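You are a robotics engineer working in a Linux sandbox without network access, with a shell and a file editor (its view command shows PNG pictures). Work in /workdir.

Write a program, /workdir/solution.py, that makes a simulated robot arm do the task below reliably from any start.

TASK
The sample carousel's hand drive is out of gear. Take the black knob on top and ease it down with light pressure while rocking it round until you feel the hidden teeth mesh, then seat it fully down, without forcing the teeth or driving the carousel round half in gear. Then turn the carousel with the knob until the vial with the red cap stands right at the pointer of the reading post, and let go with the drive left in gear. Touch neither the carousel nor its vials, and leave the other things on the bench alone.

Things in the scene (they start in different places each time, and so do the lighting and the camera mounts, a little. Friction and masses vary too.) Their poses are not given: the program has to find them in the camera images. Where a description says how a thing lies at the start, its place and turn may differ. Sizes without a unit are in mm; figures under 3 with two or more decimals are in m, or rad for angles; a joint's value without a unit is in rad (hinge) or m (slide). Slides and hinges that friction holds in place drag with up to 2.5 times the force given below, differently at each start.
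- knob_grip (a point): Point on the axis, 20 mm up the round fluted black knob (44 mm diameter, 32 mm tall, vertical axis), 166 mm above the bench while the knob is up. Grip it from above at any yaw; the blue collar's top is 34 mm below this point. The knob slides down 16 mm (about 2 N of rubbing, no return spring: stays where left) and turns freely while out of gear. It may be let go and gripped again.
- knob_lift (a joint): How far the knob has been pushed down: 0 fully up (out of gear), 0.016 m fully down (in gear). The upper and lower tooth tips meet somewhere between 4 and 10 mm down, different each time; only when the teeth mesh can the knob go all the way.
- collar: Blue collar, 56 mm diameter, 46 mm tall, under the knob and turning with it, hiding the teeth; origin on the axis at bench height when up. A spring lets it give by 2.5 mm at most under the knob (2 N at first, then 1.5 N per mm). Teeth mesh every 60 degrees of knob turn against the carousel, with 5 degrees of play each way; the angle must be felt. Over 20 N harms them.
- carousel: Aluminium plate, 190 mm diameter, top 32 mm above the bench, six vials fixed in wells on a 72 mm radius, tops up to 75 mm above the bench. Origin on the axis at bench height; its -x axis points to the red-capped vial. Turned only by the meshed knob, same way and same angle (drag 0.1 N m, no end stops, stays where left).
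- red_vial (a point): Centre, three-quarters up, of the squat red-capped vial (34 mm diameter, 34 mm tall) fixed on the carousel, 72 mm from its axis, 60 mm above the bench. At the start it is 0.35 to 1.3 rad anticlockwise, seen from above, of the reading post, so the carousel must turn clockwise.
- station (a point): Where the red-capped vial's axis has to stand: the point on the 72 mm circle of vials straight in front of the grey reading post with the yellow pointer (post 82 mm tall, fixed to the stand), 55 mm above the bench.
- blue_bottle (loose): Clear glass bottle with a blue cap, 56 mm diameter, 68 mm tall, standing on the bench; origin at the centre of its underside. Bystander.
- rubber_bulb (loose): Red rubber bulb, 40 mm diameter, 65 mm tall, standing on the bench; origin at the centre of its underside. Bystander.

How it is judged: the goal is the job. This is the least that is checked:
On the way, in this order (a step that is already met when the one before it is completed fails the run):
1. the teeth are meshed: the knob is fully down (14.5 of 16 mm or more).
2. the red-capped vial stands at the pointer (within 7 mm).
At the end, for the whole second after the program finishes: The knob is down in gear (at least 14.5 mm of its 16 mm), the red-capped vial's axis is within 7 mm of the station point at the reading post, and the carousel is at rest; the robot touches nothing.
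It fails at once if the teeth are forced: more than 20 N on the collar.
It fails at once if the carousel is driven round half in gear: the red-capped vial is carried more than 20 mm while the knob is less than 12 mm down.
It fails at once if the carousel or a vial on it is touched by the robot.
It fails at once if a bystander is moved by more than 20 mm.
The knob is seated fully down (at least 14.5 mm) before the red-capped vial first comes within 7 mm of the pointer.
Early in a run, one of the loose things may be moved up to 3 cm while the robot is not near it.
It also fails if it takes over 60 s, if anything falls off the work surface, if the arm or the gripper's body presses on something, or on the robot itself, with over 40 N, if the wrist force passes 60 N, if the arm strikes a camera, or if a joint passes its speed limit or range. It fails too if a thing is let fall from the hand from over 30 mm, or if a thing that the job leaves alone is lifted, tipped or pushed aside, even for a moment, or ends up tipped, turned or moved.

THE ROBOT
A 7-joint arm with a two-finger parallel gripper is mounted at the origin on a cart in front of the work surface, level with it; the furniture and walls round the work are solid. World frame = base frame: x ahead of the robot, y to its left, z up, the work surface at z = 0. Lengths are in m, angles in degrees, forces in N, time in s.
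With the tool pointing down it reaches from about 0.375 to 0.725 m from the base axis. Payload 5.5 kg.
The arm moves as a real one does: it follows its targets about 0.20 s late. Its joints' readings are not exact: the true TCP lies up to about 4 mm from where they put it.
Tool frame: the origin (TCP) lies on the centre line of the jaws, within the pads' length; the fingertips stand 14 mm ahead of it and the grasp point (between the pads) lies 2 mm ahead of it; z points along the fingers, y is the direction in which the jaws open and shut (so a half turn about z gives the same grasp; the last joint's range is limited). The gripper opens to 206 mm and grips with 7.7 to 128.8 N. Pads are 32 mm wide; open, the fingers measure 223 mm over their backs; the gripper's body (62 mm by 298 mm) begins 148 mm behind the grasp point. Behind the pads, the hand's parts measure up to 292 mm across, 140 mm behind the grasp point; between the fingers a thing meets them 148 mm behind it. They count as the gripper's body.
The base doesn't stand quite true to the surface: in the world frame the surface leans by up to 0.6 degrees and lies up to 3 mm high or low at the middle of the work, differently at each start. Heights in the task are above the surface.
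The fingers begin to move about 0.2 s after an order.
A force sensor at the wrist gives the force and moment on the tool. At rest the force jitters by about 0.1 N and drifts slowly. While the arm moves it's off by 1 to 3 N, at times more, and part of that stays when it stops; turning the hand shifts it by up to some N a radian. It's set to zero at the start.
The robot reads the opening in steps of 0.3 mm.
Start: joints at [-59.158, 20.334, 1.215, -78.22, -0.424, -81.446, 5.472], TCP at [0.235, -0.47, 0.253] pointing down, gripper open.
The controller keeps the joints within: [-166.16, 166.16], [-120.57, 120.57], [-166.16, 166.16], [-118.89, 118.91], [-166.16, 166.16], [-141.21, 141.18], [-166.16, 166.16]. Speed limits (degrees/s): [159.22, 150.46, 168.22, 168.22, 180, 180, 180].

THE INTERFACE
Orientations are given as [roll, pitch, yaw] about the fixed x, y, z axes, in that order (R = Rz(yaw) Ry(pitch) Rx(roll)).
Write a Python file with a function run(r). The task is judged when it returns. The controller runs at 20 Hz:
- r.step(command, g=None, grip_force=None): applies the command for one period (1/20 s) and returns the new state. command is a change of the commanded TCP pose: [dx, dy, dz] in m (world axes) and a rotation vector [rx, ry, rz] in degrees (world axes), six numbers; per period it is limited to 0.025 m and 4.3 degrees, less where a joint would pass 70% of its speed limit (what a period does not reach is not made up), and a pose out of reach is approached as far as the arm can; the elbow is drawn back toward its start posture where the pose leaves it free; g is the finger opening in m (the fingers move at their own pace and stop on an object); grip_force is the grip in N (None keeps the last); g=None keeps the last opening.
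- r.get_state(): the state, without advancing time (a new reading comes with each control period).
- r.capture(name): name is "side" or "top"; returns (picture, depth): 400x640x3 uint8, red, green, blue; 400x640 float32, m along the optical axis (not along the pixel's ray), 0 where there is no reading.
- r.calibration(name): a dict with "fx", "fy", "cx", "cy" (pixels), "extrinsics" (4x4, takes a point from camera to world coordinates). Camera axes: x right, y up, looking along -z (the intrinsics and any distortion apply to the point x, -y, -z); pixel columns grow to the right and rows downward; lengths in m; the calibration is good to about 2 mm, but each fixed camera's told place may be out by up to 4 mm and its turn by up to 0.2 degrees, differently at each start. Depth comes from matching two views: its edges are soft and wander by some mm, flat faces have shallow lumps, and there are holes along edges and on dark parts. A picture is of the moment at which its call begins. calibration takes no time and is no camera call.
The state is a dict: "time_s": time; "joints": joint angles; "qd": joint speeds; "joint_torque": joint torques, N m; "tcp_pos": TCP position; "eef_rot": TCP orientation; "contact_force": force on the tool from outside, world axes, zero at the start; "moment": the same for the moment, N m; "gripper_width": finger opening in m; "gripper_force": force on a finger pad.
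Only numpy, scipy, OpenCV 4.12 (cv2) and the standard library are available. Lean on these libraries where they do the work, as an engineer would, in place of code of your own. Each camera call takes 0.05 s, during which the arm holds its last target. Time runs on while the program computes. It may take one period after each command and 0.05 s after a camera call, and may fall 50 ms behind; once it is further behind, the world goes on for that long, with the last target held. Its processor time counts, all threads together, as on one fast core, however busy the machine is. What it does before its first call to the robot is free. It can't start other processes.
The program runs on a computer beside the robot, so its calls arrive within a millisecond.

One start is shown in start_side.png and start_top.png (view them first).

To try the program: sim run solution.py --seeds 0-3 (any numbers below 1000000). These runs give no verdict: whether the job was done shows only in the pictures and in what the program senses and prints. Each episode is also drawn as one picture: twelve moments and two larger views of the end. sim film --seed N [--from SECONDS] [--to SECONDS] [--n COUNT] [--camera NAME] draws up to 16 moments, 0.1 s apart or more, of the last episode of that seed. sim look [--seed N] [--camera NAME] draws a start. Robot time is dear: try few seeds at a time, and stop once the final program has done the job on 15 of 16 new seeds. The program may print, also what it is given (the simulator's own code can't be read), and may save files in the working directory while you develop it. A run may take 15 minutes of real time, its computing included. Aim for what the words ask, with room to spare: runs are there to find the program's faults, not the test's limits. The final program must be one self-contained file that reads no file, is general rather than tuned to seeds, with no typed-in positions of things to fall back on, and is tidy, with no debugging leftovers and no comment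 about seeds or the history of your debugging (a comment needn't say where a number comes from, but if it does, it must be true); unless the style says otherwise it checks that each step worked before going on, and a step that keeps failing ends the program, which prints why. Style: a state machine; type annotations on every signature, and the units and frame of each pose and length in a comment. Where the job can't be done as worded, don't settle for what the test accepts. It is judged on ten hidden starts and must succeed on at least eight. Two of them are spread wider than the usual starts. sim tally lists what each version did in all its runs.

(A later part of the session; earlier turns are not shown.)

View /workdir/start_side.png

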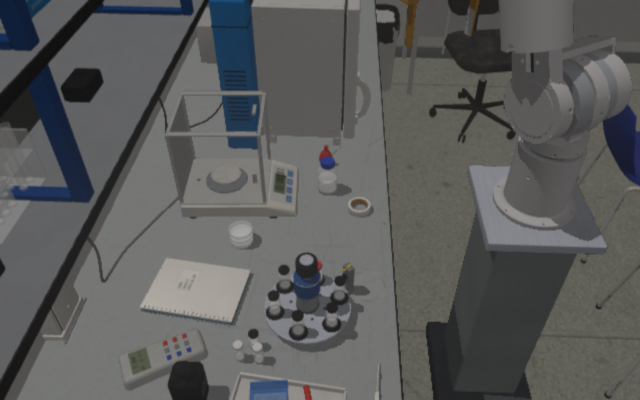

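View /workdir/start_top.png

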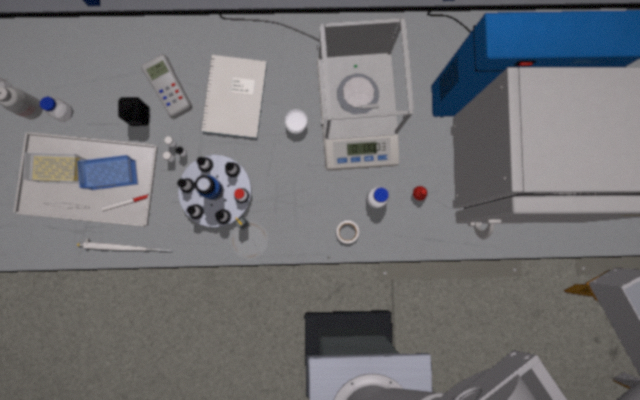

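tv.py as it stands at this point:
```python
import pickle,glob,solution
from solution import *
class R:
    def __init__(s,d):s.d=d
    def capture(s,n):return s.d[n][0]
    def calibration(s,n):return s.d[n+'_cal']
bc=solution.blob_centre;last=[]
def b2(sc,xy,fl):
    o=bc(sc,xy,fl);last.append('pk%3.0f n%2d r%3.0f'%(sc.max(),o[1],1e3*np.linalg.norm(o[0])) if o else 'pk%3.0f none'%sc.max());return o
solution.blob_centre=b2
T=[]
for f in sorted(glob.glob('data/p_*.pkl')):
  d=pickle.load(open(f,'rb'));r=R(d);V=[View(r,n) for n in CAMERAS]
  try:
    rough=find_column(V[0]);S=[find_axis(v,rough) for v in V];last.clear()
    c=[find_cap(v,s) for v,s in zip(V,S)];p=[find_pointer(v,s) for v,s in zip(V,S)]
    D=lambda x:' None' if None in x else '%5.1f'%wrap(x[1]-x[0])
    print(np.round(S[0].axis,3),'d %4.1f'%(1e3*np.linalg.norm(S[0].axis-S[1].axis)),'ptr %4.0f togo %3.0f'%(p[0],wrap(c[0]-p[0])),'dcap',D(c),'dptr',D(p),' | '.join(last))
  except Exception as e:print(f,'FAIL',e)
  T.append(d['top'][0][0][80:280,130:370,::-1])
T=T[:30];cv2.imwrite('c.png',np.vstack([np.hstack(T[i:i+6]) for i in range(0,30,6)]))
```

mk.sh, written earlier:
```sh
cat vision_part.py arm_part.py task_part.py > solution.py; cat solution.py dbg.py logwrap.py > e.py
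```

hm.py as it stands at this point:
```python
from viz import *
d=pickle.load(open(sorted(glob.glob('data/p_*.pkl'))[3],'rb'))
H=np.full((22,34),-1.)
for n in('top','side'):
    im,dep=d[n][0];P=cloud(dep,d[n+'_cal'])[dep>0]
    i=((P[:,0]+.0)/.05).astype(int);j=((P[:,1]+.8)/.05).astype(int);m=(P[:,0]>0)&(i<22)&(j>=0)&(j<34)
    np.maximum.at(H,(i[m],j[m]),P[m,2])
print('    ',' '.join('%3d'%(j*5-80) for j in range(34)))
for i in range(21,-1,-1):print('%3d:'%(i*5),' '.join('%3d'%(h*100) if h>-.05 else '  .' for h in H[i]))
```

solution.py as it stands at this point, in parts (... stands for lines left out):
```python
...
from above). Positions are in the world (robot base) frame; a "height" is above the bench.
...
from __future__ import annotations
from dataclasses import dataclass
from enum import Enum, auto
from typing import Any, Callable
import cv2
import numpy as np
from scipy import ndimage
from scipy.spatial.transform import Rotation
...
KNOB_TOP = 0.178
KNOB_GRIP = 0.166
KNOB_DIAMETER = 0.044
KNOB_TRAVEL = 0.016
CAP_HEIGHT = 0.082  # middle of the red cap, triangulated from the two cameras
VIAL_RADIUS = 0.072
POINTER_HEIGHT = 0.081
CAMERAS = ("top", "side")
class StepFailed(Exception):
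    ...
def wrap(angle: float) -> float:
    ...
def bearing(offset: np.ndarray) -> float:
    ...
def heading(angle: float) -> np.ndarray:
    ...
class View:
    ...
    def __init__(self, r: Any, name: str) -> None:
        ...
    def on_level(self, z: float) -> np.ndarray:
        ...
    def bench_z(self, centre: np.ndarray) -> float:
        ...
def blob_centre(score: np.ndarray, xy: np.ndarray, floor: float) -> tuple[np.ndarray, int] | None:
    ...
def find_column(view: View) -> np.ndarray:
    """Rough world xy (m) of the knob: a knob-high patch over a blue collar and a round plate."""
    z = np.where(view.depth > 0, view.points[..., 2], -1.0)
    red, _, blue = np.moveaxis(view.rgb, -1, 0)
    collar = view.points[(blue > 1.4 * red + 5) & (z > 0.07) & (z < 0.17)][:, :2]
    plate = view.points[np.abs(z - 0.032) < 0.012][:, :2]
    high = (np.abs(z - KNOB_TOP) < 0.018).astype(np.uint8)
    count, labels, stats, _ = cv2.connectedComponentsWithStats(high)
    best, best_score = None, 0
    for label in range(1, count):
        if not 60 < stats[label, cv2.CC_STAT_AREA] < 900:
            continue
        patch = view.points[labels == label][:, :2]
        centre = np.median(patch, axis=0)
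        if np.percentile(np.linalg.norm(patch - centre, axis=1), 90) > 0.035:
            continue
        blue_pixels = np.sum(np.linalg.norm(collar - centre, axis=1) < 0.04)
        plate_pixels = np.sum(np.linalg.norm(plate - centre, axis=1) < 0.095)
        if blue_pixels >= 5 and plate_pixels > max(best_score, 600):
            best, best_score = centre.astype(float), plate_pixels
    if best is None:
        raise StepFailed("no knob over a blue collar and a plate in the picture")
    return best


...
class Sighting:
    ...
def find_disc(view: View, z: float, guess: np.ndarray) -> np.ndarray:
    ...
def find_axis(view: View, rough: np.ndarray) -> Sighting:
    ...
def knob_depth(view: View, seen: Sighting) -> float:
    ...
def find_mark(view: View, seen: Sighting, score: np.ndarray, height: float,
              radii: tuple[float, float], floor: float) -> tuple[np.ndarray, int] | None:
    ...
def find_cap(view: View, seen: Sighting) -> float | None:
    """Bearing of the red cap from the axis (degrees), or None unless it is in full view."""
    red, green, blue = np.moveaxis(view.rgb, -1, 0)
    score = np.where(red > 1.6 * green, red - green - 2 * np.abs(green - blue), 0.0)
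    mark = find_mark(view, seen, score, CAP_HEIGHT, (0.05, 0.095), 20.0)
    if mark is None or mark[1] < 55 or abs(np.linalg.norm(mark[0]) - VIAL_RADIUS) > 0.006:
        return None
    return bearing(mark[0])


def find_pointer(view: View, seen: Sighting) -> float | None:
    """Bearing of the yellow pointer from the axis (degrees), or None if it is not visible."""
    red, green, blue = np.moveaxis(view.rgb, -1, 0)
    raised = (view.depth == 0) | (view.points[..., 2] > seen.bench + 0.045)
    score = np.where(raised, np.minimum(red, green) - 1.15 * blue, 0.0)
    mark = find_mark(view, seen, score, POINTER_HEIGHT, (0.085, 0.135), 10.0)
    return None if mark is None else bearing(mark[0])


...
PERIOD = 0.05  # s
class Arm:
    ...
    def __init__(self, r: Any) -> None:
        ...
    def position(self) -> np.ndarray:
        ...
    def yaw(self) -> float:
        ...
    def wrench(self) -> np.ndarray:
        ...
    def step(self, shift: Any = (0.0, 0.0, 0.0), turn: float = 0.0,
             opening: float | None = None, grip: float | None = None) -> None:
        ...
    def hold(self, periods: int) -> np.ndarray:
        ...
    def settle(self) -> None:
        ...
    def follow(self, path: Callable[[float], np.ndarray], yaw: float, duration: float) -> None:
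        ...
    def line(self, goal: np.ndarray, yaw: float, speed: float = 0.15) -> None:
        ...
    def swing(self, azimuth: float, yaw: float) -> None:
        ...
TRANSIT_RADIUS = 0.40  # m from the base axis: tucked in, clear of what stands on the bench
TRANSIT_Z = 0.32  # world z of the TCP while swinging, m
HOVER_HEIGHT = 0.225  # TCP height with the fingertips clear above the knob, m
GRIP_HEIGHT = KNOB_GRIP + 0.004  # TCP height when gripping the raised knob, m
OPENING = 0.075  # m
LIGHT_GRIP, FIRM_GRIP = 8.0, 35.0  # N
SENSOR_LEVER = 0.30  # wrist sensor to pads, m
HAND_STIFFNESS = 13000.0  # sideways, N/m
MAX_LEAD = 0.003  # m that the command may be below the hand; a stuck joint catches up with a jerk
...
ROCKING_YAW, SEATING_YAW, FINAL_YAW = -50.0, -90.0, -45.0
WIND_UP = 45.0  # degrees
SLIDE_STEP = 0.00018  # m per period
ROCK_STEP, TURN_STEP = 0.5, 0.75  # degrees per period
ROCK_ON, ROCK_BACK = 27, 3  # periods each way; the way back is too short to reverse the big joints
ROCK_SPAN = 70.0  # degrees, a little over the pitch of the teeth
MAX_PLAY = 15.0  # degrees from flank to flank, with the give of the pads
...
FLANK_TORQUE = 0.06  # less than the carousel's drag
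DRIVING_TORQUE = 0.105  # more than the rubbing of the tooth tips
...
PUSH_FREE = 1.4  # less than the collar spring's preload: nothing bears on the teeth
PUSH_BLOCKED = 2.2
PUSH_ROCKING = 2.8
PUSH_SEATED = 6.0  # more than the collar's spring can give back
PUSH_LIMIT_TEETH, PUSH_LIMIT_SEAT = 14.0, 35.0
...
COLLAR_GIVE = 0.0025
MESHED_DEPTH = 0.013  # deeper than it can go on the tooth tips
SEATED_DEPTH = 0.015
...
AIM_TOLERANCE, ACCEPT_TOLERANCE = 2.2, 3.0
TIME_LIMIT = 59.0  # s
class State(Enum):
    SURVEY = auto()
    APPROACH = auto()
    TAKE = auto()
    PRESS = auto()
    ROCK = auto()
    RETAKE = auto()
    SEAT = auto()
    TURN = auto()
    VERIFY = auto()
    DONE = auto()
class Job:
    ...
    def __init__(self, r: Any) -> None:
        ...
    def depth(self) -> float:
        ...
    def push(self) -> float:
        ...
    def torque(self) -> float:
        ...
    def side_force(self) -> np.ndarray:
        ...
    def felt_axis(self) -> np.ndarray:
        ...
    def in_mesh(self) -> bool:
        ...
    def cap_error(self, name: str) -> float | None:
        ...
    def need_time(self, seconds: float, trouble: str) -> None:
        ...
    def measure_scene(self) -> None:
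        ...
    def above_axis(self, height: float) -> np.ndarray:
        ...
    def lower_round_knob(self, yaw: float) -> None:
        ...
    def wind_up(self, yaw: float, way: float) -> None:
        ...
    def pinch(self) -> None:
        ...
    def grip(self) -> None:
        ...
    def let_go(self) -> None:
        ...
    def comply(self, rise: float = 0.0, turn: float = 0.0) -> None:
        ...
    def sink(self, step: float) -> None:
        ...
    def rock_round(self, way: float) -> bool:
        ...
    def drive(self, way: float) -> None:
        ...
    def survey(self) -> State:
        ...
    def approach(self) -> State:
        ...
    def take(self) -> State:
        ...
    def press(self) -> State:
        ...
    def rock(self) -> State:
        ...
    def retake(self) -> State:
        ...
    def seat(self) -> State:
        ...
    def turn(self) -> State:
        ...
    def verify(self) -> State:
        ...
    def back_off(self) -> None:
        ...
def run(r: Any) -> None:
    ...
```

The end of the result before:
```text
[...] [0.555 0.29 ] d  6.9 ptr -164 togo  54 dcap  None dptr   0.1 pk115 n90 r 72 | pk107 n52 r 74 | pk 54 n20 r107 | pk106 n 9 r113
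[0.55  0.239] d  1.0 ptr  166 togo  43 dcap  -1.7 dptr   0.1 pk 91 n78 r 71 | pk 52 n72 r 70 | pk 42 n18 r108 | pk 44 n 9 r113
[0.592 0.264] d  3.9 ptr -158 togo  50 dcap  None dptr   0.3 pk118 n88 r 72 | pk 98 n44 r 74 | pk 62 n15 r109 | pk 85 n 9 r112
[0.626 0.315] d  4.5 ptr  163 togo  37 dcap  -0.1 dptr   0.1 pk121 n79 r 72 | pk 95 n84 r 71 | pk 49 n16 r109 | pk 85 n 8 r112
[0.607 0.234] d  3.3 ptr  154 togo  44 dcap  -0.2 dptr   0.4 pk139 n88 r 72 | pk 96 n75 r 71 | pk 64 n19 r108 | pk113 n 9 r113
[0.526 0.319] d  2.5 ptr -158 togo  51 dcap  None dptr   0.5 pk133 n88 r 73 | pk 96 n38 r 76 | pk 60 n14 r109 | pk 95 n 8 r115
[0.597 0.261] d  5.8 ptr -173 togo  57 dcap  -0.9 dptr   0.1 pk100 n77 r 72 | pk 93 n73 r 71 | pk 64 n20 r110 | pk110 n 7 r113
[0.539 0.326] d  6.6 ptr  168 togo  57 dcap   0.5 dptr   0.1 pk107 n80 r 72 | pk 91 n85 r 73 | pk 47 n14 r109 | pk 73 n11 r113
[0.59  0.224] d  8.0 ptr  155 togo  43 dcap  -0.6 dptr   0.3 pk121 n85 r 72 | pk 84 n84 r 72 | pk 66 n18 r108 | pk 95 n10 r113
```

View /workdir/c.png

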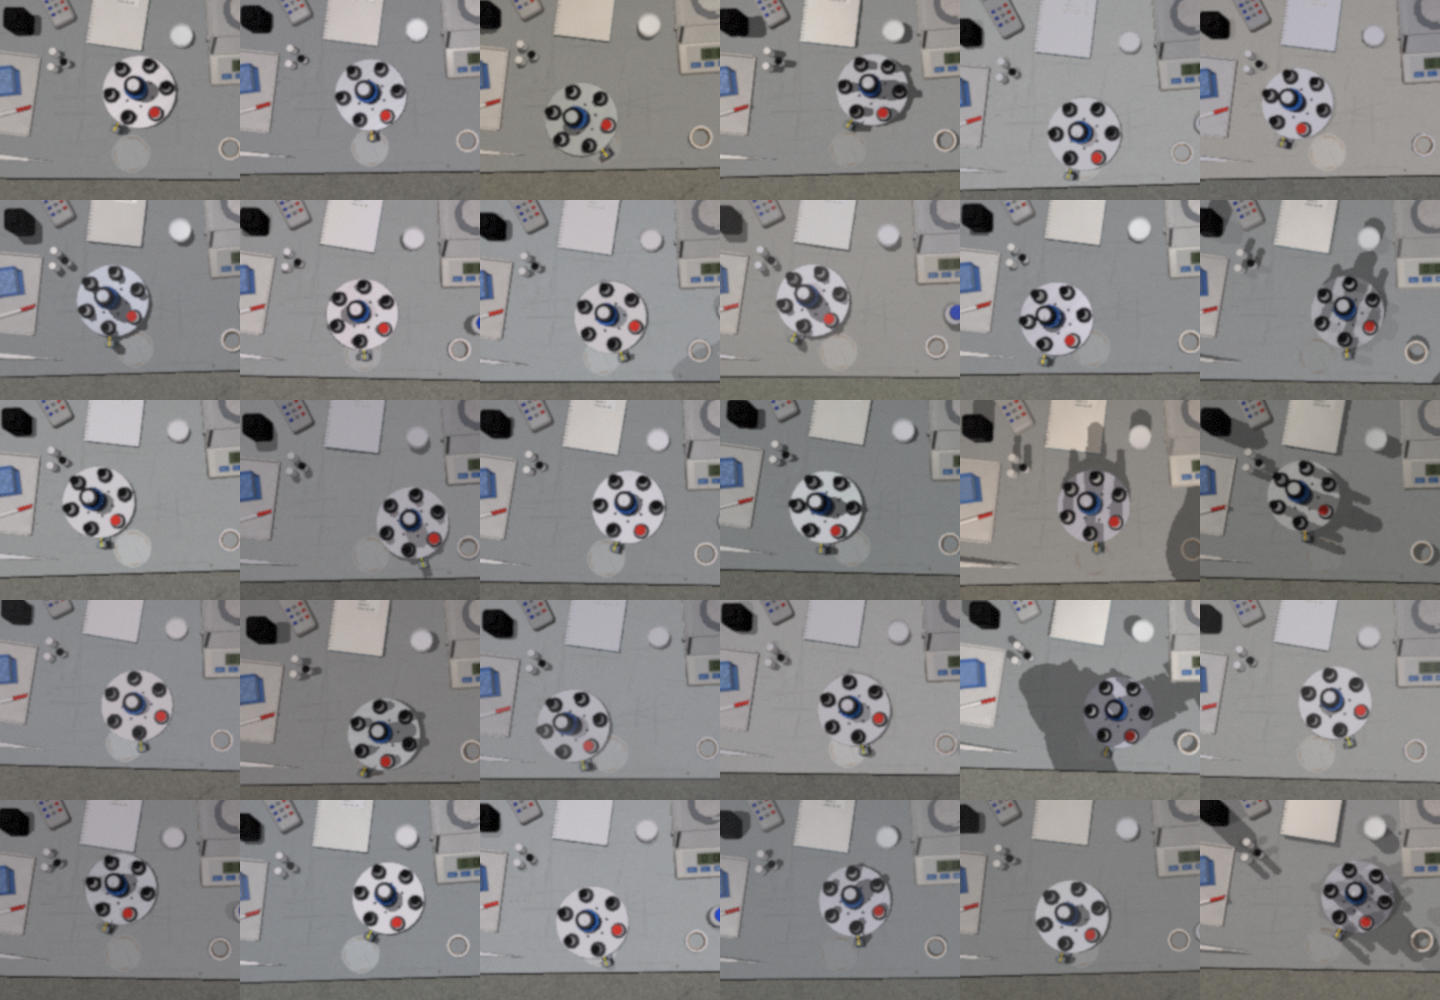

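```bash
cd /workdir; cat > ts.py <<'E'
import pickle,glob,collections
from solution import *
class R:
    def __init__(s,d,f):s.d=d;s.f=f
    def capture(s,n):
        im,z=s.d[n][0];return np.clip(s.f(im.astype(float)),0,255).astype('u1'),z
    def calibration(s,n):return s.d[n+'_cal']
    def get_state(s):return s.d['state']
D=[pickle.load(open(f,'rb')) for f in sorted(glob.glob('data/p_*.pkl'))]
base=[]
for name,f in dict(none=lambda x:x,dark=lambda x:x*.5,bright=lambda x:x*1.5,haze=lambda x:x*.75+40,warm=lambda x:x*[1.12,1,.85],cold=lambda x:x*[.88,1,1.15]).items():
    c=collections.Counter();e=[]
    for i,d in enumerate(D):
        j=Job(R(d,f))
        try:
            j.measure_scene();v=np.r_[j.axis*1e3,j.to_go]
            if name=='none':base.append(v)
            e.append(abs(v-base[i]))
        except StepFailed as x:c[str(x)]+=1
    print(name,dict(c),np.round(np.max(e,0),1))
E
python ts.py; sed -i 's#-21/40#-16/40#' i_long.py;  sim run i_long.py --seeds 21 | grep -v drawn
```

```text
none {} [0. 0. 0.]
dark {} [0.  0.  0.1]
bright {} [0.  0.  0.2]
haze {'no knob over a blue collar and a plate in the picture': 1, 'the pointer or the red cap is not visible': 3} [0.  0.  0.3]
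warm {'no knob over a blue collar and a plate in the picture': 1} [0.  0.  0.2]
cold {'the pointer or the red cap is not visible': 1} [0.  0.  0.6]
seed 21: ran (44.81 s, 0.16 s of it while the program computed)
  peaks (forces smoothed over 0.04 s; joint_speed as a share of its limit): {'wrist_N': 18.82, 'joint_speed': 0.4}
  printed:
      8.2 approach depth 0.12 push 0.1 rub 0.0 togo 61.9 yaw 40.0 
     16.4 take     depth 2.61 push -0.0 rub 1.3 togo 61.9 yaw -50.0 (array([ 1.9, -1.4]), array([0.578, 0.349]), 159)
     17.8 press    depth 7.60 push 2.9 rub 1.3 togo 61.9 yaw -50.0 
     24.1 rock     depth 9.79 push -1.1 rub 1.3 togo 61.9 yaw -2.8 
     27.8 retake   depth 9.90 push -0.3 rub 1.3 togo 61.9 yaw -90.0 
     28.2 press    depth 10.65 push -0.3 rub 1.3 togo 61.9 yaw -90.0 
     30.6 seat     depth 16.66 push -1.4 rub 1.3 togo 61.9 yaw -90.0 
     40.6 turn     depth 16.28 push -1.2 rub 1.3 togo 0.1 yaw -49.7 
     40.6 turn     depth 16.28 push -1.2 rub 1.3 togo 0.1 yaw -49.7 
          camera depth 15.88
    Done: the knob is 15.9 mm down and the red cap is 0.6 mm from the pointer.
     43.3 verify   depth -151.14 push -1.0 rub 1.3 togo 0.5 yaw -49.7 
       appro maxpush 0.2 depth -0.3..0.1 side 4.1 Mz 0.037
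       take  maxpush 1.5 depth 0.0..2.6 side 6.7 Mz 0.035
       press maxpush 2.9 depth 2.8..10.6 side 4.0 Mz 0.024
       rock  maxpush 4.3 depth 7.7..9.3 side 5.8 Mz 0.071
       retak maxpush -0.3 depth 9.9..9.9 side 2.9 Mz 0.021
       seat  maxpush 6.5 depth 10.9..16.1 side 4.4 Mz 0.036
       turn  maxpush 4.3 depth 15.9..16.0 side 10.5 Mz 0.170
       s:62.4/-152.4 s:62.5/-48.5 s:59.1/-49.6 s:54.7/-49.6 s:49.7/-49.1 s:43.9/-47.8 s:40.4/-48.8 s:36.0/-48.9 s:31.5/-48.9 s:27.1/-49.1 s:22.7/-49.1 s:18.2/-49.1 s:13.8/-49.2 s:9.5/-49.5 s:5.2/-49.6 s:1.4/-49.7 s:0.1/-49.7 s:0.1/-49.7 t:-0.1/-49.7 s:1.0/-50.8
    data/l_1799219090941.pkl
1 run
```

```bash
cd /workdir; sed -i 's/blue > 1.4 \* red + 5/blue > 1.15 * red + 5/; s/red > 1.6 \* green/red > 1.25 * green/; s/- 1.15 \* blue, 0.0/- 1.08 * blue, 0.0/; s/(0.085, 0.135), 10.0/(0.09, 0.13), 10.0/; s/mark\[1\] < 55/mark[1] < 50/' vision_part.py; sh mk.sh; python ts.py; python tv.py | cut -c1-140 | awk 'NR%2'; cat solution.py
```

```text
none {} [0. 0. 0.]
dark {} [0. 0. 0.]
bright {} [0.  0.  0.2]
haze {} [0.  0.  0.1]
warm {} [0.  0.  0.2]
cold {} [0.  0.  0.5]
[0.624 0.288] d  4.9 ptr  151 togo  66 dcap  -0.4 dptr   0.2 pk124 n90 r 72 | pk 88 n85 r 72 | pk 71 n17 r111 | pk100 n18 r110
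[0.527 0.363] d  9.1 ptr -144 togo  39 dcap  None dptr   0.6 pk122 n89 r 72 | pk 92 n23 r 76 | pk 86 n23 r109 | pk123 n 8 r115
[0.529 0.304] d  6.8 ptr  162 togo  47 dcap   0.5 dptr   0.6 pk127 n92 r 73 | pk 87 n82 r 73 | pk 69 n18 r109 | pk 79 n 9 r113
[0.593 0.365] d 11.1 ptr  179 togo  52 dcap   0.3 dptr   0.5 pk115 n86 r 71 | pk 80 n94 r 72 | pk 69 n19 r109 | pk 76 n12 r113
[0.563 0.293] d  6.2 ptr -161 togo  50 dcap  -2.4 dptr   0.2 pk136 n88 r 72 | pk103 n55 r 74 | pk 67 n14 r111 | pk 88 n 9 r114
[0.534 0.394] d  0.9 ptr  167 togo  49 dcap   0.1 dptr   0.7 pk125 n86 r 72 | pk 97 n100 r 73 | pk 86 n22 r110 | pk113 n12 r113
[0.589 0.401] d 13.2 ptr -173 togo  37 dcap   0.4 dptr   0.7 pk138 n84 r 72 | pk101 n97 r 73 | pk 71 n15 r113 | pk110 n 9 r113
[0.59  0.248] d  6.7 ptr  166 togo  44 dcap  -0.6 dptr  -0.6 pk131 n89 r 72 | pk104 n76 r 72 | pk 67 n18 r110 | pk108 n10 r112
[0.593 0.301] d  2.6 ptr -174 togo  46 dcap   0.1 dptr   0.6 pk126 n89 r 73 | pk 94 n83 r 72 | pk 66 n20 r107 | pk 79 n10 r112
[0.566 0.279] d  2.7 ptr -171 togo  57 dcap  -0.6 dptr   0.9 pk124 n89 r 72 | pk 97 n66 r 73 | pk 53 n19 r107 | pk 84 n10 r113
[0.533 0.401] d  2.9 ptr -161 togo  23 dcap  -0.2 dptr   0.2 pk 91 n80 r 73 | pk 85 n91 r 73 | pk 47 n17 r110 | pk 92 n10 r114
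[0.55  0.239] d  1.0 ptr  166 togo  43 dcap  -1.7 dptr   0.1 pk 91 n82 r 71 | pk 52 n85 r 70 | pk 45 n21 r108 | pk 47 n10 r113
[0.626 0.315] d  4.5 ptr  163 togo  37 dcap  -0.1 dptr   0.1 pk121 n80 r 72 | pk 95 n86 r 71 | pk 53 n17 r109 | pk 88 n 8 r112
[0.526 0.319] d  2.5 ptr -158 togo  51 dcap  None dptr   0.5 pk133 n89 r 73 | pk 96 n39 r 76 | pk 66 n18 r109 | pk 98 n 8 r115
[0.539 0.326] d  6.6 ptr  168 togo  57 dcap   0.5 dptr   0.2 pk107 n88 r 72 | pk 91 n85 r 73 | pk 53 n15 r109 | pk 76 n11 r113
"""Put the sample carousel's hand drive in gear and turn the red-capped vial to the pointer.

Conventions: lengths in m, forces in N, torques in N m, angles in degrees (anticlockwise seen
from above). Positions are in the world (robot base) frame; a "height" is above the bench.
"""
from __future__ import annotations

from dataclasses import dataclass
from enum import Enum, auto
from typing import Any, Callable

import cv2
import numpy as np
from scipy import ndimage
from scipy.spatial.transform import Rotation

# The carousel (m; heights above the bench, radii from its axis).
KNOB_TOP = 0.178
KNOB_GRIP = 0.166
KNOB_DIAMETER = 0.044
KNOB_TRAVEL = 0.016
CAP_HEIGHT = 0.082  # middle of the red cap, triangulated from the two cameras
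VIAL_RADIUS = 0.072
POINTER_HEIGHT = 0.081
CAMERAS = ("top", "side")


class StepFailed(Exception):
    """A step's check did not pass; the message says why."""


def wrap(angle: float) -> float:
    """The same angle in [-180, 180) degrees."""
    return (angle + 180.0) % 360.0 - 180.0


def bearing(offset: np.ndarray) -> float:
    """Direction in degrees of a world xy offset (m)."""
    return float(np.degrees(np.arctan2(offset[1], offset[0])))


def heading(angle: float) -> np.ndarray:
    """World xy unit vector at an angle in degrees."""
    return np.array([np.cos(np.radians(angle)), np.sin(np.radians(angle))])


# ---------------------------------------------------------------- vision

class View:
    """One camera's picture, with the rays and measured points of its pixels."""

    def __init__(self, r: Any, name: str) -> None:
        picture, self.depth = r.capture(name)  # depth: m along the optical axis
        cal = r.calibration(name)
        pose = np.asarray(cal["extrinsics"], np.float32)  # camera to world, m
        rows, cols = self.depth.shape
        right = ((np.arange(cols) - cal["cx"]) / cal["fx"]).astype(np.float32)
        up = ((cal["cy"] - np.arange(rows)) / cal["fy"]).astype(np.float32)
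        self.rgb = picture.astype(np.float32)
        self.origin = pose[:3, 3]  # world, m
        self.rays = right[None, :, None] * pose[:3, 0] + (up[:, None, None] * pose[:3, 1] - pose[:3, 2])
        self.points = self.origin + self.rays * self.depth[..., None]  # world, m

    def on_level(self, z: float) -> np.ndarray:
        """World xy (m) at which each pixel's ray meets the level plane at world z (m)."""
        return self.origin[:2] + self.rays[..., :2] * ((z - self.origin[2]) / self.rays[..., 2:])

    def bench_z(self, centre: np.ndarray) -> float:
        """World z (m) of the bench as this camera sees it round a world xy centre (m)."""
        points = self.points[::2, ::2][self.depth[::2, ::2] > 0].astype(float)
        points[:, :2] -= centre
        points = points[(np.hypot(points[:, 0], points[:, 1]) < 0.25) & (np.abs(points[:, 2]) < 0.02)]
        if len(points) < 200:
            raise StepFailed("too little of the bench is visible round the carousel")
        design = np.c_[points[:, :2], np.ones(len(points))]
        plane = np.array([0.0, 0.0, np.median(points[:, 2])])
        for band in (0.008, 0.005, 0.004):
            near = np.abs(design @ plane - points[:, 2]) < band
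            plane = np.linalg.lstsq(design[near], points[near, 2], rcond=None)[0]
        return float(plane[2])


def blob_centre(score: np.ndarray, xy: np.ndarray, floor: float) -> tuple[np.ndarray, int] | None:
    """Score-weighted centre (world xy, m) and pixel count of the strongest blob, if above floor."""
    peak = float(score.max())
    if peak < floor:
        return None
    weight = score - 0.4 * peak
    labels, count = ndimage.label(weight > 0, np.ones((3, 3)))
    blob = labels == 1 + int(np.argmax(ndimage.sum_labels(weight, labels, np.arange(1, count + 1))))
    return np.average(xy[blob], axis=0, weights=weight[blob]).astype(float), int(blob.sum())


def find_column(view: View) -> np.ndarray:
    """Rough world xy (m) of the knob: a knob-high patch over a blue collar and a round plate."""
    z = np.where(view.depth > 0, view.points[..., 2], -1.0)
    red, _, blue = np.moveaxis(view.rgb, -1, 0)
    collar = view.points[(blue > 1.15 * red + 5) & (z > 0.07) & (z < 0.17)][:, :2]
    plate = view.points[np.abs(z - 0.032) < 0.012][:, :2]
    high = (np.abs(z - KNOB_TOP) < 0.018).astype(np.uint8)
    count, labels, stats, _ = cv2.connectedComponentsWithStats(high)
    best, best_score = None, 0
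    for label in range(1, count):
        if not 60 < stats[label, cv2.CC_STAT_AREA] < 900:
            continue
        patch = view.points[labels == label][:, :2]
        centre = np.median(patch, axis=0)
        if np.percentile(np.linalg.norm(patch - centre, axis=1), 90) > 0.035:
            continue
        blue_pixels = np.sum(np.linalg.norm(collar - centre, axis=1) < 0.04)
        plate_pixels = np.sum(np.linalg.norm(plate - centre, axis=1) < 0.095)
        if blue_pixels >= 5 and plate_pixels > max(best_score, 600):
            best, best_score = centre.astype(float), plate_pixels
    if best is None:
        raise StepFailed("no knob over a blue collar and a plate in the picture")
    return best


@dataclass
class Sighting:
    """The carousel in one camera; each camera keeps its own, so its mounting error cancels."""
    bench: float  # world z of the bench at the axis, m
    axis: np.ndarray  # world xy, m


def find_disc(view: View, z: float, guess: np.ndarray) -> np.ndarray:
    """World xy (m) of the pale disc on the knob's top, taken to lie at world z (m) near a guess."""
    xy = view.on_level(z)
    near = np.linalg.norm(xy - guess.astype(np.float32), axis=-1) < 0.035
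    xy, grey = xy[near], view.rgb[near].mean(axis=-1)
    centre = guess
    for _ in range(8):
        inside = np.linalg.norm(xy - centre, axis=-1) < 0.019
        dark, pale = np.percentile(grey[inside], (5, 85))
        if pale < 1.5 * dark:
            raise StepFailed("the disc on the knob's top does not stand out")
        weight = np.clip((grey[inside] - dark) / (pale - dark) - 0.3, 0.0, 0.4)
        centre = np.average(xy[inside], axis=0, weights=weight).astype(float)
    return centre


def find_axis(view: View, rough: np.ndarray) -> Sighting:
    """Locate the axis from the top of the raised knob, near a rough world xy (m)."""
    bench = view.bench_z(rough)
    xy = view.on_level(bench + KNOB_TOP)
    top = (view.depth > 0) & (np.abs(view.points[..., 2] - bench - KNOB_TOP) < 0.008)
    top &= np.linalg.norm(xy - rough, axis=-1) < 0.04
    if top.sum() < 40:
        raise StepFailed("the knob's top is not visible")
    return Sighting(bench, find_disc(view, bench + KNOB_TOP, xy[top].mean(axis=0)))


def knob_depth(view: View, seen: Sighting) -> float:
    """How far the knob is down (m), from the shift of its top in a slanting view."""
    seated_z = seen.bench + KNOB_TOP - KNOB_TRAVEL
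    shift = find_disc(view, seated_z, seen.axis) - seen.axis
    slant = (seen.axis - view.origin[:2]) / (view.origin[2] - seated_z)
    return float(KNOB_TRAVEL - shift @ slant / (slant @ slant))


def find_mark(view: View, seen: Sighting, score: np.ndarray, height: float,
              radii: tuple[float, float], floor: float) -> tuple[np.ndarray, int] | None:
    """World xy offset from the axis (m) and pixel count of a coloured mark.

    The mark lies at a height (m) and between two radii (m); score says how well each pixel fits.
    """
    offset = view.on_level(seen.bench + height) - seen.axis.astype(np.float32)
    radius = np.hypot(offset[..., 0], offset[..., 1])
    return blob_centre(np.where((radius > radii[0]) & (radius < radii[1]), score, 0.0), offset, floor)


def find_cap(view: View, seen: Sighting) -> float | None:
    """Bearing of the red cap from the axis (degrees), or None unless it is in full view."""
    red, green, blue = np.moveaxis(view.rgb, -1, 0)
    score = np.where(red > 1.25 * green, red - green - 2 * np.abs(green - blue), 0.0)
    mark = find_mark(view, seen, score, CAP_HEIGHT, (0.05, 0.095), 20.0)
    if mark is None or mark[1] < 50 or abs(np.linalg.norm(mark[0]) - VIAL_RADIUS) > 0.006:
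        return None
    return bearing(mark[0])


def find_pointer(view: View, seen: Sighting) -> float | None:
    """Bearing of the yellow pointer from the axis (degrees), or None if it is not visible."""
    red, green, blue = np.moveaxis(view.rgb, -1, 0)
    raised = (view.depth == 0) | (view.points[..., 2] > seen.bench + 0.045)
    score = np.where(raised, np.minimum(red, green) - 1.08 * blue, 0.0)
    mark = find_mark(view, seen, score, POINTER_HEIGHT, (0.09, 0.13), 10.0)
    return None if mark is None else bearing(mark[0])


# ---------------------------------------------------------------- arm

PERIOD = 0.05  # s


class Arm:
    """Keeps the commanded pose of a hand that points straight down."""

    def __init__(self, r: Any) -> None:
        self.r = r
        self.state = r.get_state()
        self.target = self.position  # commanded TCP, world, m
        self.target_yaw = self.yaw  # commanded yaw about world z, degrees, not wrapped

    @property
    def position(self) -> np.ndarray:
        """Measured TCP, world, m."""
        return np.array(self.state["tcp_pos"], float)

    @property
    def yaw(self) -> float:
        """Measured yaw about world z, degrees."""
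        return float(self.state["eef_rot"][2])

    @property
    def wrench(self) -> np.ndarray:
        """Force (N) and moment (N m) on the tool, world axes."""
        return np.r_[self.state["contact_force"], self.state["moment"]]

    def step(self, shift: Any = (0.0, 0.0, 0.0), turn: float = 0.0,
             opening: float | None = None, grip: float | None = None) -> None:
        """One period: shift (world, m), turn (degrees), finger opening (m), grip (N)."""
        self.state = self.r.step([*shift, 0.0, 0.0, turn], g=opening, grip_force=grip)
        self.target = self.target + np.asarray(shift, float)
        self.target_yaw += turn

    def hold(self, periods: int) -> np.ndarray:
        """Stand still; returns the mean wrench (N, N m, world) of the later half of the wait."""
        readings = []
        for _ in range(periods):
            self.step()
            readings.append(self.wrench)
        return np.mean(readings[periods // 2:], axis=0)

    def settle(self) -> None:
        """Wait, for 2 s at most, until the hand has stayed at its target for a moment."""
        steady = 0
        for _ in range(40):
            self.step()
            steady = steady + 1 if np.linalg.norm(self.position - self.target) < 0.0008 else 0
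            if steady >= 3:
                return

    def follow(self, path: Callable[[float], np.ndarray], yaw: float, duration: float) -> None:
        """Run smoothly along path (0..1 to world m) and round to yaw (degrees) in duration (s)."""
        start_yaw = self.target_yaw
        periods = max(2, int(np.ceil(duration / PERIOD)))
        for k in range(1, periods + 1):
            s = 0.5 - 0.5 * np.cos(np.pi * k / periods)
            self.step(path(s) - self.target, start_yaw + s * (yaw - start_yaw) - self.target_yaw)

    def line(self, goal: np.ndarray, yaw: float, speed: float = 0.15) -> None:
        """Move straight to goal (world, m) and yaw (degrees) at a mean speed (m/s)."""
        start = self.target
        duration = max(0.3, np.linalg.norm(goal - start) / speed, abs(yaw - self.target_yaw) / 50.0)
        self.follow(lambda s: start + s * (goal - start), yaw, duration)

    def swing(self, azimuth: float, yaw: float) -> None:
        """Swing round the base to an azimuth and yaw (degrees), keeping radius and height."""
        start, radius, z = bearing(self.target), np.hypot(*self.target[:2]), self.target[2]
        duration = max(0.3, abs(azimuth - start) / 40.0, abs(yaw - self.target_yaw) / 50.0)
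        self.follow(lambda s: np.r_[radius * heading(start + s * (azimuth - start)), z], yaw, duration)


# ---------------------------------------------------------------- the job

TRANSIT_RADIUS = 0.40  # m from the base axis: tucked in, clear of what stands on the bench
TRANSIT_Z = 0.32  # world z of the TCP while swinging, m
HOVER_HEIGHT = 0.225  # TCP height with the fingertips clear above the knob, m
GRIP_HEIGHT = KNOB_GRIP + 0.004  # TCP height when gripping the raised knob, m
OPENING = 0.075  # m
LIGHT_GRIP, FIRM_GRIP = 8.0, 35.0  # N
SENSOR_LEVER = 0.30  # wrist sensor to pads, m
HAND_STIFFNESS = 13000.0  # sideways, N/m
MAX_LEAD = 0.003  # m that the command may be below the hand; a stuck joint catches up with a jerk
# Yaws of the hand about world z, degrees. FINAL_YAW keeps it out of the side camera's way.
ROCKING_YAW, SEATING_YAW, FINAL_YAW = -50.0, -90.0, -45.0
WIND_UP = 45.0  # degrees
SLIDE_STEP = 0.00018  # m per period
ROCK_STEP, TURN_STEP = 0.5, 0.75  # degrees per period
ROCK_ON, ROCK_BACK = 27, 3  # periods each way; the way back is too short to reverse the big joints
ROCK_SPAN = 70.0  # degrees, a little over the pitch of the teeth
MAX_PLAY = 15.0  # degrees from flank to flank, with the give of the pads
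< truncated lines 305-372 >
...Anticlockwise torque of the knob on the hand, N m."""
        return float(self.arm.wrench[5] - self.zero[5])

    @property
    def side_force(self) -> np.ndarray:
        """World xy force on the pads (N), from the moments: they drift less than the forces."""
        moment = (self.arm.wrench - self.zero)[3:]
        return np.array([-moment[1], moment[0]]) / SENSOR_LEVER

    @property
    def felt_axis(self) -> np.ndarray:
        """World xy (m) at which the hand would hold the knob with no side force."""
        return self.arm.position[:2] + self.side_force / HAND_STIFFNESS

    @property
    def in_mesh(self) -> bool:
        return self.depth > min(self.tip_depth + COLLAR_GIVE + 0.0005, MESHED_DEPTH)

    def cap_error(self, name: str) -> float | None:
        """Clockwise turn (degrees) from the red cap to the pointer; None if the cap is hidden."""
        cap = find_cap(View(self.r, name), self.seen[name])
        return None if cap is None else wrap(cap - self.pointer)

    def need_time(self, seconds: float, trouble: str) -> None:
        """Give up unless this many seconds are left."""
        if self.arm.state["time_s"] + seconds > TIME_LIMIT:
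            raise StepFailed(f"{trouble}, and there is no time left to put it right")

    def measure_scene(self) -> None:
        views = {name: View(self.r, name) for name in CAMERAS}
        rough = find_column(views["top"])
        self.seen = {name: find_axis(view, rough) for name, view in views.items()}
        if np.linalg.norm(self.seen["top"].axis - self.seen["side"].axis) > 0.025:
            raise StepFailed("the cameras disagree about the knob")
        self.axis = np.mean([seen.axis for seen in self.seen.values()], axis=0)
        self.bench = float(np.mean([seen.bench for seen in self.seen.values()]))
        pointer = find_pointer(views["top"], self.seen["top"])
        if pointer is None:
            pointer = find_pointer(views["side"], self.seen["side"])
        cap = find_cap(views["top"], self.seen["top"])
        if pointer is None or cap is None:
            raise StepFailed("the pointer or the red cap is not visible")
        self.pointer, self.to_go = pointer, wrap(cap - pointer)
        if not 5.0 < self.to_go < 110.0:
            raise StepFailed(f"the red cap is at an unlikely {self.to_go:.0f} degrees from the pointer")

    # -- moves

    def above_axis(self, height: float) -> np.ndarray:
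        """World point (m) on the knob's axis at a height (m)."""
        return np.r_[self.axis, self.bench + height]

    def lower_round_knob(self, yaw: float) -> None:
        """Go over the knob at a yaw (degrees) and lower the open fingers, feeling for a bump."""
        arm = self.arm
        hover, low = self.above_axis(HOVER_HEIGHT), self.above_axis(GRIP_HEIGHT - self.left_depth)
        arm.line(hover, yaw, 0.2)
        free = arm.hold(8)
        if np.linalg.norm(arm.position - hover) > 0.008:
            raise StepFailed("the arm cannot reach the knob")
        for s in 0.5 - 0.5 * np.cos(np.linspace(0.0, np.pi, 20)):
            arm.step(hover + s * (low - hover) - arm.target)
            if arm.wrench[2] - free[2] > 8.0:
                raise StepFailed("the fingers bumped into something on the way down")

    def wind_up(self, yaw: float, way: float) -> None:
        """Bring the open hand to a yaw (degrees) against the way (+1 anticlockwise) it will turn.

        The elbow then drifts back with the joints already running as that turn will run them.
        Way +1 also suits lowering the hand.
        """
        arm = self.arm
        if way * (arm.target_yaw - yaw) < 0.8 * WIND_UP:
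            arm.line(arm.target, yaw + way * WIND_UP)
        arm.line(arm.target, yaw)
        arm.hold(10)

    def pinch(self) -> None:
        """Close lightly on the knob and centre on it along the jaws."""
        arm = self.arm
        arm.settle()
        self.zero = arm.hold(4)
        jaws = heading(arm.target_yaw + 90.0)
        arm.step(opening=KNOB_DIAMETER - 0.015, grip=LIGHT_GRIP)
        for _ in range(14):
            arm.step()
            if arm.state["gripper_force"] > 0.4 * LIGHT_GRIP:
                break
        self.top_z = float(arm.position[2]) + self.left_depth
        arm.hold(2)
        for _ in range(40):
            if arm.state["gripper_width"] < KNOB_DIAMETER + 0.001:
                break
            arm.step(np.r_[0.0004 * np.sign(self.side_force @ jaws) * jaws, 0.0])
        width = arm.state["gripper_width"]
        if abs(width - KNOB_DIAMETER) > 0.003:
            raise StepFailed(f"the fingers closed to {1e3 * width:.0f} mm, not on the knob")
        arm.step(np.r_[jaws * ((self.felt_axis - arm.target[:2]) @ jaws), 0.0])

    def grip(self) -> None:
        """Centre on the knob and hold it firmly."""
        self.pinch()
        self.arm.step(grip=FIRM_GRIP)
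        self.comply()

    def let_go(self) -> None:
        """Open the fingers, noting the depth at which they leave the knob."""
        arm = self.arm
        arm.step(opening=OPENING)
        for _ in range(20):
            if arm.state["gripper_width"] < KNOB_DIAMETER + 0.001:
                self.left_depth = float(np.clip(self.depth, 0.0, KNOB_TRAVEL))
            if arm.state["gripper_width"] > KNOB_DIAMETER + 0.012:
                arm.step((0.0, 0.0, self.bench + GRIP_HEIGHT - self.left_depth - arm.target[2]))
                return
            arm.step()
        raise StepFailed("the fingers did not open")

    def comply(self, rise: float = 0.0, turn: float = 0.0) -> None:
        """One period of rise (world z, m) and turn (degrees), keeping over the knob's felt axis."""
        arm = self.arm
        rise = max(rise, arm.position[2] - MAX_LEAD - arm.target[2])
        arm.step([*np.clip(0.08 * (self.felt_axis - arm.target[:2]), -3e-4, 3e-4), rise], turn)
        if self.push > (PUSH_LIMIT_SEAT if self.in_mesh else PUSH_LIMIT_TEETH):
            raise StepFailed(f"the knob pushes back with {self.push:.0f} N")
        if arm.state["gripper_width"] < KNOB_DIAMETER - 0.006:
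            raise StepFailed("the knob is no longer between the fingers")

    def sink(self, step: float) -> None:
        """One period of lowering the knob by step (m), turning away from a flank that bears on it."""
        bearing_torque = self.torque - np.clip(self.torque, -0.04, 0.04)
        self.comply(-step, float(np.clip(2.0 * bearing_torque, -0.1, 0.1)))

    def rock_round(self, way: float) -> bool:
        """Rock the knob round (+1 anticlockwise) under a light push; True if the teeth drop in.

        They have dropped in when the knob sinks with nothing under it. The pass is cut short if it
        begins to drive the carousel.
        """
        loaded_depth, turned, driving, period = self.depth, 0.0, 0, 0
        while turned < ROCK_SPAN and driving < 8:
            rise = np.interp(self.push, (0.4, PUSH_FREE, PUSH_ROCKING, 4.0, 6.0, 10.0),
                             (-SLIDE_STEP, -2.5e-5, 0.0, 2e-5, 2.5e-4, 6e-4))
            onward = period % (ROCK_ON + ROCK_BACK) < ROCK_ON
            period += 1
            speed = ROCK_STEP * min(period / 16, 1.0) if onward else -ROCK_STEP
            self.comply(float(rise), way * speed)
            turned += speed
            driving = driving + 1 if -way * self.torque > DRIVING_TORQUE else 0
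            if self.push > PUSH_FREE:
                loaded_depth = max(loaded_depth, self.depth)
            if self.depth > loaded_depth + 0.00015 or self.in_mesh:
                for _ in range(4):  # on toward the middle of the play
                    self.comply(-SLIDE_STEP, way * ROCK_STEP)
                return True
        return False

    def drive(self, way: float) -> None:
        """Turn the seated knob (+1 anticlockwise) until the cap is at the pointer, watching it."""
        arm = self.arm
        start, needed = arm.target_yaw, abs(self.to_go)
        top_speed = float(np.clip(needed / 25, 0.15, TURN_STEP))
        goal = needed + MAX_PLAY  # travel of the hand, degrees
        engaged, speed, period = False, 0.0, 0
        while (left := goal - way * (arm.target_yaw - start)) > 0.01:
            speed = min(speed + 0.08, top_speed, max(0.35 * left, 0.2), left)
            self.comply(float(np.clip(1.5e-5 * (self.push - 1.0), -5e-5, 2e-4)), way * speed)
            if self.depth < MESHED_DEPTH:
                raise StepFailed("the knob came up while turning")
            travel = way * wrap(arm.yaw - start)
            if not engaged and (-way * self.torque > FLANK_TORQUE or travel > MAX_PLAY):
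                engaged, goal = True, min(goal, max(travel, 0.0) + needed)
            period += 1
            if engaged and period % 6 == 0 and (error := self.cap_error("side")) is not None:
                goal = min(travel - way * error, needed + MAX_PLAY + 10.0)
        for _ in range(3):
            self.comply()

    # -- states

    def survey(self) -> State:
        """Find the axis, the pointer and the red cap while the arm is out of the way."""
        reason = ""
        for _ in range(4):
            try:
                self.measure_scene()
                return State.APPROACH
            except StepFailed as failure:
                reason = str(failure)
        raise StepFailed(reason)

    def approach(self) -> State:
        """Tuck in, swing round the base, reach out, and feel the knob across the coming grip."""
        arm = self.arm
        arm.step(opening=OPENING)
        arm.line(np.r_[TRANSIT_RADIUS * heading(bearing(arm.target)), TRANSIT_Z], arm.target_yaw, 0.2)
        arm.swing(bearing(self.axis), bearing(self.axis))
        self.lower_round_knob(ROCKING_YAW + 90.0)
        self.pinch()
        self.let_go()
        return State.TAKE

    def take(self) -> State:
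        """Grip the knob and measure its rubbing over the first mm, short of the teeth."""
        self.wind_up(ROCKING_YAW, 1.0)
        self.grip()
        start, pushes = self.depth, []
        for _ in range(80):
            self.sink(SLIDE_STEP)
            if self.depth > start + 0.0004:
                pushes.append(self.push)
            if len(pushes) >= 5 and self.depth > 0.0025:
                self.rubbing = float(np.median(pushes))
                return State.PRESS
            if self.push > 9.0:
                break
        raise StepFailed("the knob does not slide down")

    def press(self) -> State:
        """Ease the knob down until the tooth tips hold it up or it is past them."""
        for _ in range(110):
            if self.in_mesh:
                return State.SEAT
            self.sink(SLIDE_STEP)
            if self.push > PUSH_BLOCKED:
                self.tip_depth = min(self.tip_depth, self.depth)
                return State.ROCK
        self.let_go()
        return State.RETAKE

    def rock(self) -> State:
        """Search for the mesh; anticlockwise first, so that any drag is away from the pointer."""
        for way in (1.0, -1.0, 1.0):
            self.need_time(18.0, "the teeth have not meshed")
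            if self.rock_round(way):
                self.let_go()
                return State.RETAKE
        raise StepFailed("the teeth did not mesh")

    def retake(self) -> State:
        """Take a fresh grip for pressing the knob further down."""
        self.need_time(11.0, "the knob is not seated")
        self.wind_up(SEATING_YAW, 1.0)
        self.grip()
        return State.PRESS

    def seat(self) -> State:
        """Lower the meshed knob until its stop is felt, and let go."""
        for _ in range(130):
            self.sink(SLIDE_STEP if self.depth < 0.014 else SLIDE_STEP / 2)
            if self.push > PUSH_SEATED and self.depth > MESHED_DEPTH + 0.001:
                self.let_go()
                self.left_depth = KNOB_TRAVEL
                return State.TURN
            if self.push > 1.6 * PUSH_SEATED or self.depth > KNOB_TRAVEL + 0.004:
                break
        self.let_go()
        self.tip_depth = KNOB_TRAVEL
        return State.RETAKE

    def turn(self) -> State:
        """Turn the carousel to the pointer in one stroke, let go, and see how near it came."""
        if abs(self.to_go) < AIM_TOLERANCE:
            return State.VERIFY
        self.need_time(8.5 + abs(self.to_go) / 13.0, f"the red cap is {self.to_go:.1f} degrees off")
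        way = -float(np.sign(self.to_go))
        self.wind_up(FINAL_YAW + self.to_go, way)
        self.grip()
        self.drive(way)
        self.let_go()
        self.to_go = self.cap_error("side") or 0.0  # a hidden cap is left to the final check
        return State.TURN if self.left_depth > SEATED_DEPTH else State.RETAKE

    def verify(self) -> State:
        """Withdraw and check by camera that the knob is down and the vial is at the pointer."""
        arm = self.arm
        self.axis = arm.target[:2]
        arm.line(self.above_axis(HOVER_HEIGHT), arm.target_yaw)
        arm.line(np.r_[TRANSIT_RADIUS * heading(bearing(self.axis) - 30.0), TRANSIT_Z], arm.target_yaw, 0.22)
        arm.hold(4)
        errors = [error for error in map(self.cap_error, CAMERAS) if error is not None]
        if not errors:
            raise StepFailed("the red cap is not visible for the final check")
        self.to_go = error = float(np.mean(errors))
        self.left_depth = min(knob_depth(View(self.r, "side"), self.seen["side"]), KNOB_TRAVEL)
        outcome = (f"the knob is {1e3 * self.left_depth:.1f} mm down and the red cap is "
                   f"{1e3 * VIAL_RADIUS * np.radians(abs(error)):.1f} mm from the pointer")
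        if abs(error) < ACCEPT_TOLERANCE and self.left_depth > SEATED_DEPTH:
            print(f"Done: {outcome}.")
            return State.DONE
        self.need_time(12.0, outcome)
        if self.left_depth > SEATED_DEPTH:
            self.lower_round_knob(FINAL_YAW + error - np.sign(error) * WIND_UP)
            return State.TURN
        self.lower_round_knob(SEATING_YAW + WIND_UP)
        return State.RETAKE

    def back_off(self) -> None:
        """After a failure, leave the knob where it is and lift the fingers clear."""
        arm = self.arm
        arm.step((0.0, 0.0, arm.position[2] - arm.target[2]), opening=OPENING)
        arm.hold(10)
        if arm.target[2] < self.bench + HOVER_HEIGHT:
            arm.line(np.r_[arm.target[:2], self.bench + HOVER_HEIGHT], arm.target_yaw)
            arm.hold(6)


def run(r: Any) -> None:
    job = Job(r)
    steps: dict[State, Callable[[], State]] = {
        State.SURVEY: job.survey, State.APPROACH: job.approach, State.TAKE: job.take,
        State.PRESS: job.press, State.ROCK: job.rock, State.RETAKE: job.retake,
        State.SEAT: job.seat, State.TURN: job.turn, State.VERIFY: job.verify,
    }
    state = State.SURVEY
    try:
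        while state is not State.DONE:
            state = steps[state]()
    except StepFailed as failure:
        print(f"Stopped in {state.name}: {failure}.")
        job.back_off()
```

```bash
cd /workdir; python - <<'E'
s=open('vision_part.py').read()
s=s.replace("from scipy.spatial.transform import Rotation\n","").replace("mark[1] < 50","mark[1] < 60")
open('vision_part.py','w').write(s)
s=open('task_part.py').read()
a="if self.push > 1.6 * PUSH_SEATED or"
assert a in s
s=s.replace(a,"if self.push > PUSH_SEATED or")
s=s.replace('''    def in_mesh(self) -> bool:
''','''    def in_mesh(self) -> bool:
        """Whether the knob is deeper than it could go with the teeth tip to tip."""
''').replace('''    def measure_scene(self) -> None:
''','''    def measure_scene(self) -> None:
        """Measure the axis, the bench, the pointer and the turn to be made."""
''').replace('''def run(r: Any) -> None:
''','''def run(r: Any) -> None:
    """Step through the states until the job is done or a check fails."""
''')
open('task_part.py','w').write(s)
E
sh mk.sh; python ts.py; sim run solution.py --seeds 200-207 | grep -v -e printed
```

```text
none {} [0. 0. 0.]
dark {} [0. 0. 0.]
bright {} [0.  0.  0.2]
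haze {} [0.  0.  0.1]
warm {} [0.  0.  0.2]
cold {'the pointer or the red cap is not visible': 2} [0.  0.  0.5]
seed 200: ran (37.34 s, 0.09 s of it while the program computed)
  peaks (forces smoothed over 0.04 s; joint_speed as a share of its limit): {'wrist_N': 12.67, 'joint_speed': 0.4}
    Done: the knob is 16.0 mm down and the red cap is 1.3 mm from the pointer.
seed 201: ran (37.13 s, 0.07 s of it while the program computed)
  peaks (forces smoothed over 0.04 s; joint_speed as a share of its limit): {'wrist_N': 12.58, 'joint_speed': 0.4}
    Done: the knob is 16.0 mm down and the red cap is 1.9 mm from the pointer.
seed 202: ran (35.28 s, 0.07 s of it while the program computed)
  peaks (forces smoothed over 0.04 s; joint_speed as a share of its limit): {'wrist_N': 11.23, 'joint_speed': 0.4}
    Done: the knob is 15.8 mm down and the red cap is 1.7 mm from the pointer.
seed 203: ran (36.41 s, 0.06 s of it while the program computed)
  peaks (forces smoothed over 0.04 s; joint_speed as a share of its limit): {'wrist_N': 13.23, 'joint_speed': 0.4}
    Done: the knob is 16.0 mm down and the red cap is 0.2 mm from the pointer.
seed 204: ran (32.44 s, 0.09 s of it while the program computed)
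  peaks (forces smoothed over 0.04 s; joint_speed as a share of its limit): {'wrist_N': 14.23, 'joint_speed': 0.4}
    Done: the knob is 16.0 mm down and the red cap is 0.2 mm from the pointer.
seed 205: ran (35.24 s, 0.09 s of it while the program computed)
  peaks (forces smoothed over 0.04 s; joint_speed as a share of its limit): {'wrist_N': 13.53, 'joint_speed': 0.4}
    Done: the knob is 16.0 mm down and the red cap is 0.6 mm from the pointer.
seed 206: ran (39.13 s, 0.08 s of it while the program computed)
  peaks (forces smoothed over 0.04 s; joint_speed as a share of its limit): {'wrist_N': 13.82, 'joint_speed': 0.4}
    Done: the knob is 15.8 mm down and the red cap is 0.6 mm from the pointer.
seed 207: ran (38.48 s, 0.08 s of it while the program computed)
  peaks (forces smoothed over 0.04 s; joint_speed as a share of its limit): {'wrist_N': 12.86, 'joint_speed': 0.4}
    Done: the knob is 16.0 mm down and the red cap is 0.4 mm from the pointer.
seed 200 drawn, picture: /workdir/pics/film_65_200.png
seed 201 drawn, picture: /workdir/pics/film_65_201.png
seed 202 drawn, picture: /workdir/pics/film_65_202.png
seed 203 drawn, picture: /workdir/pics/film_65_203.png
seed 204 drawn, picture: /workdir/pics/film_65_204.png
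seed 205 drawn, picture: /workdir/pics/film_65_205.png
seed 206 drawn, picture: /workdir/pics/film_65_206.png
seed 207 drawn, picture: /workdir/pics/film_65_207.png
8 run
```

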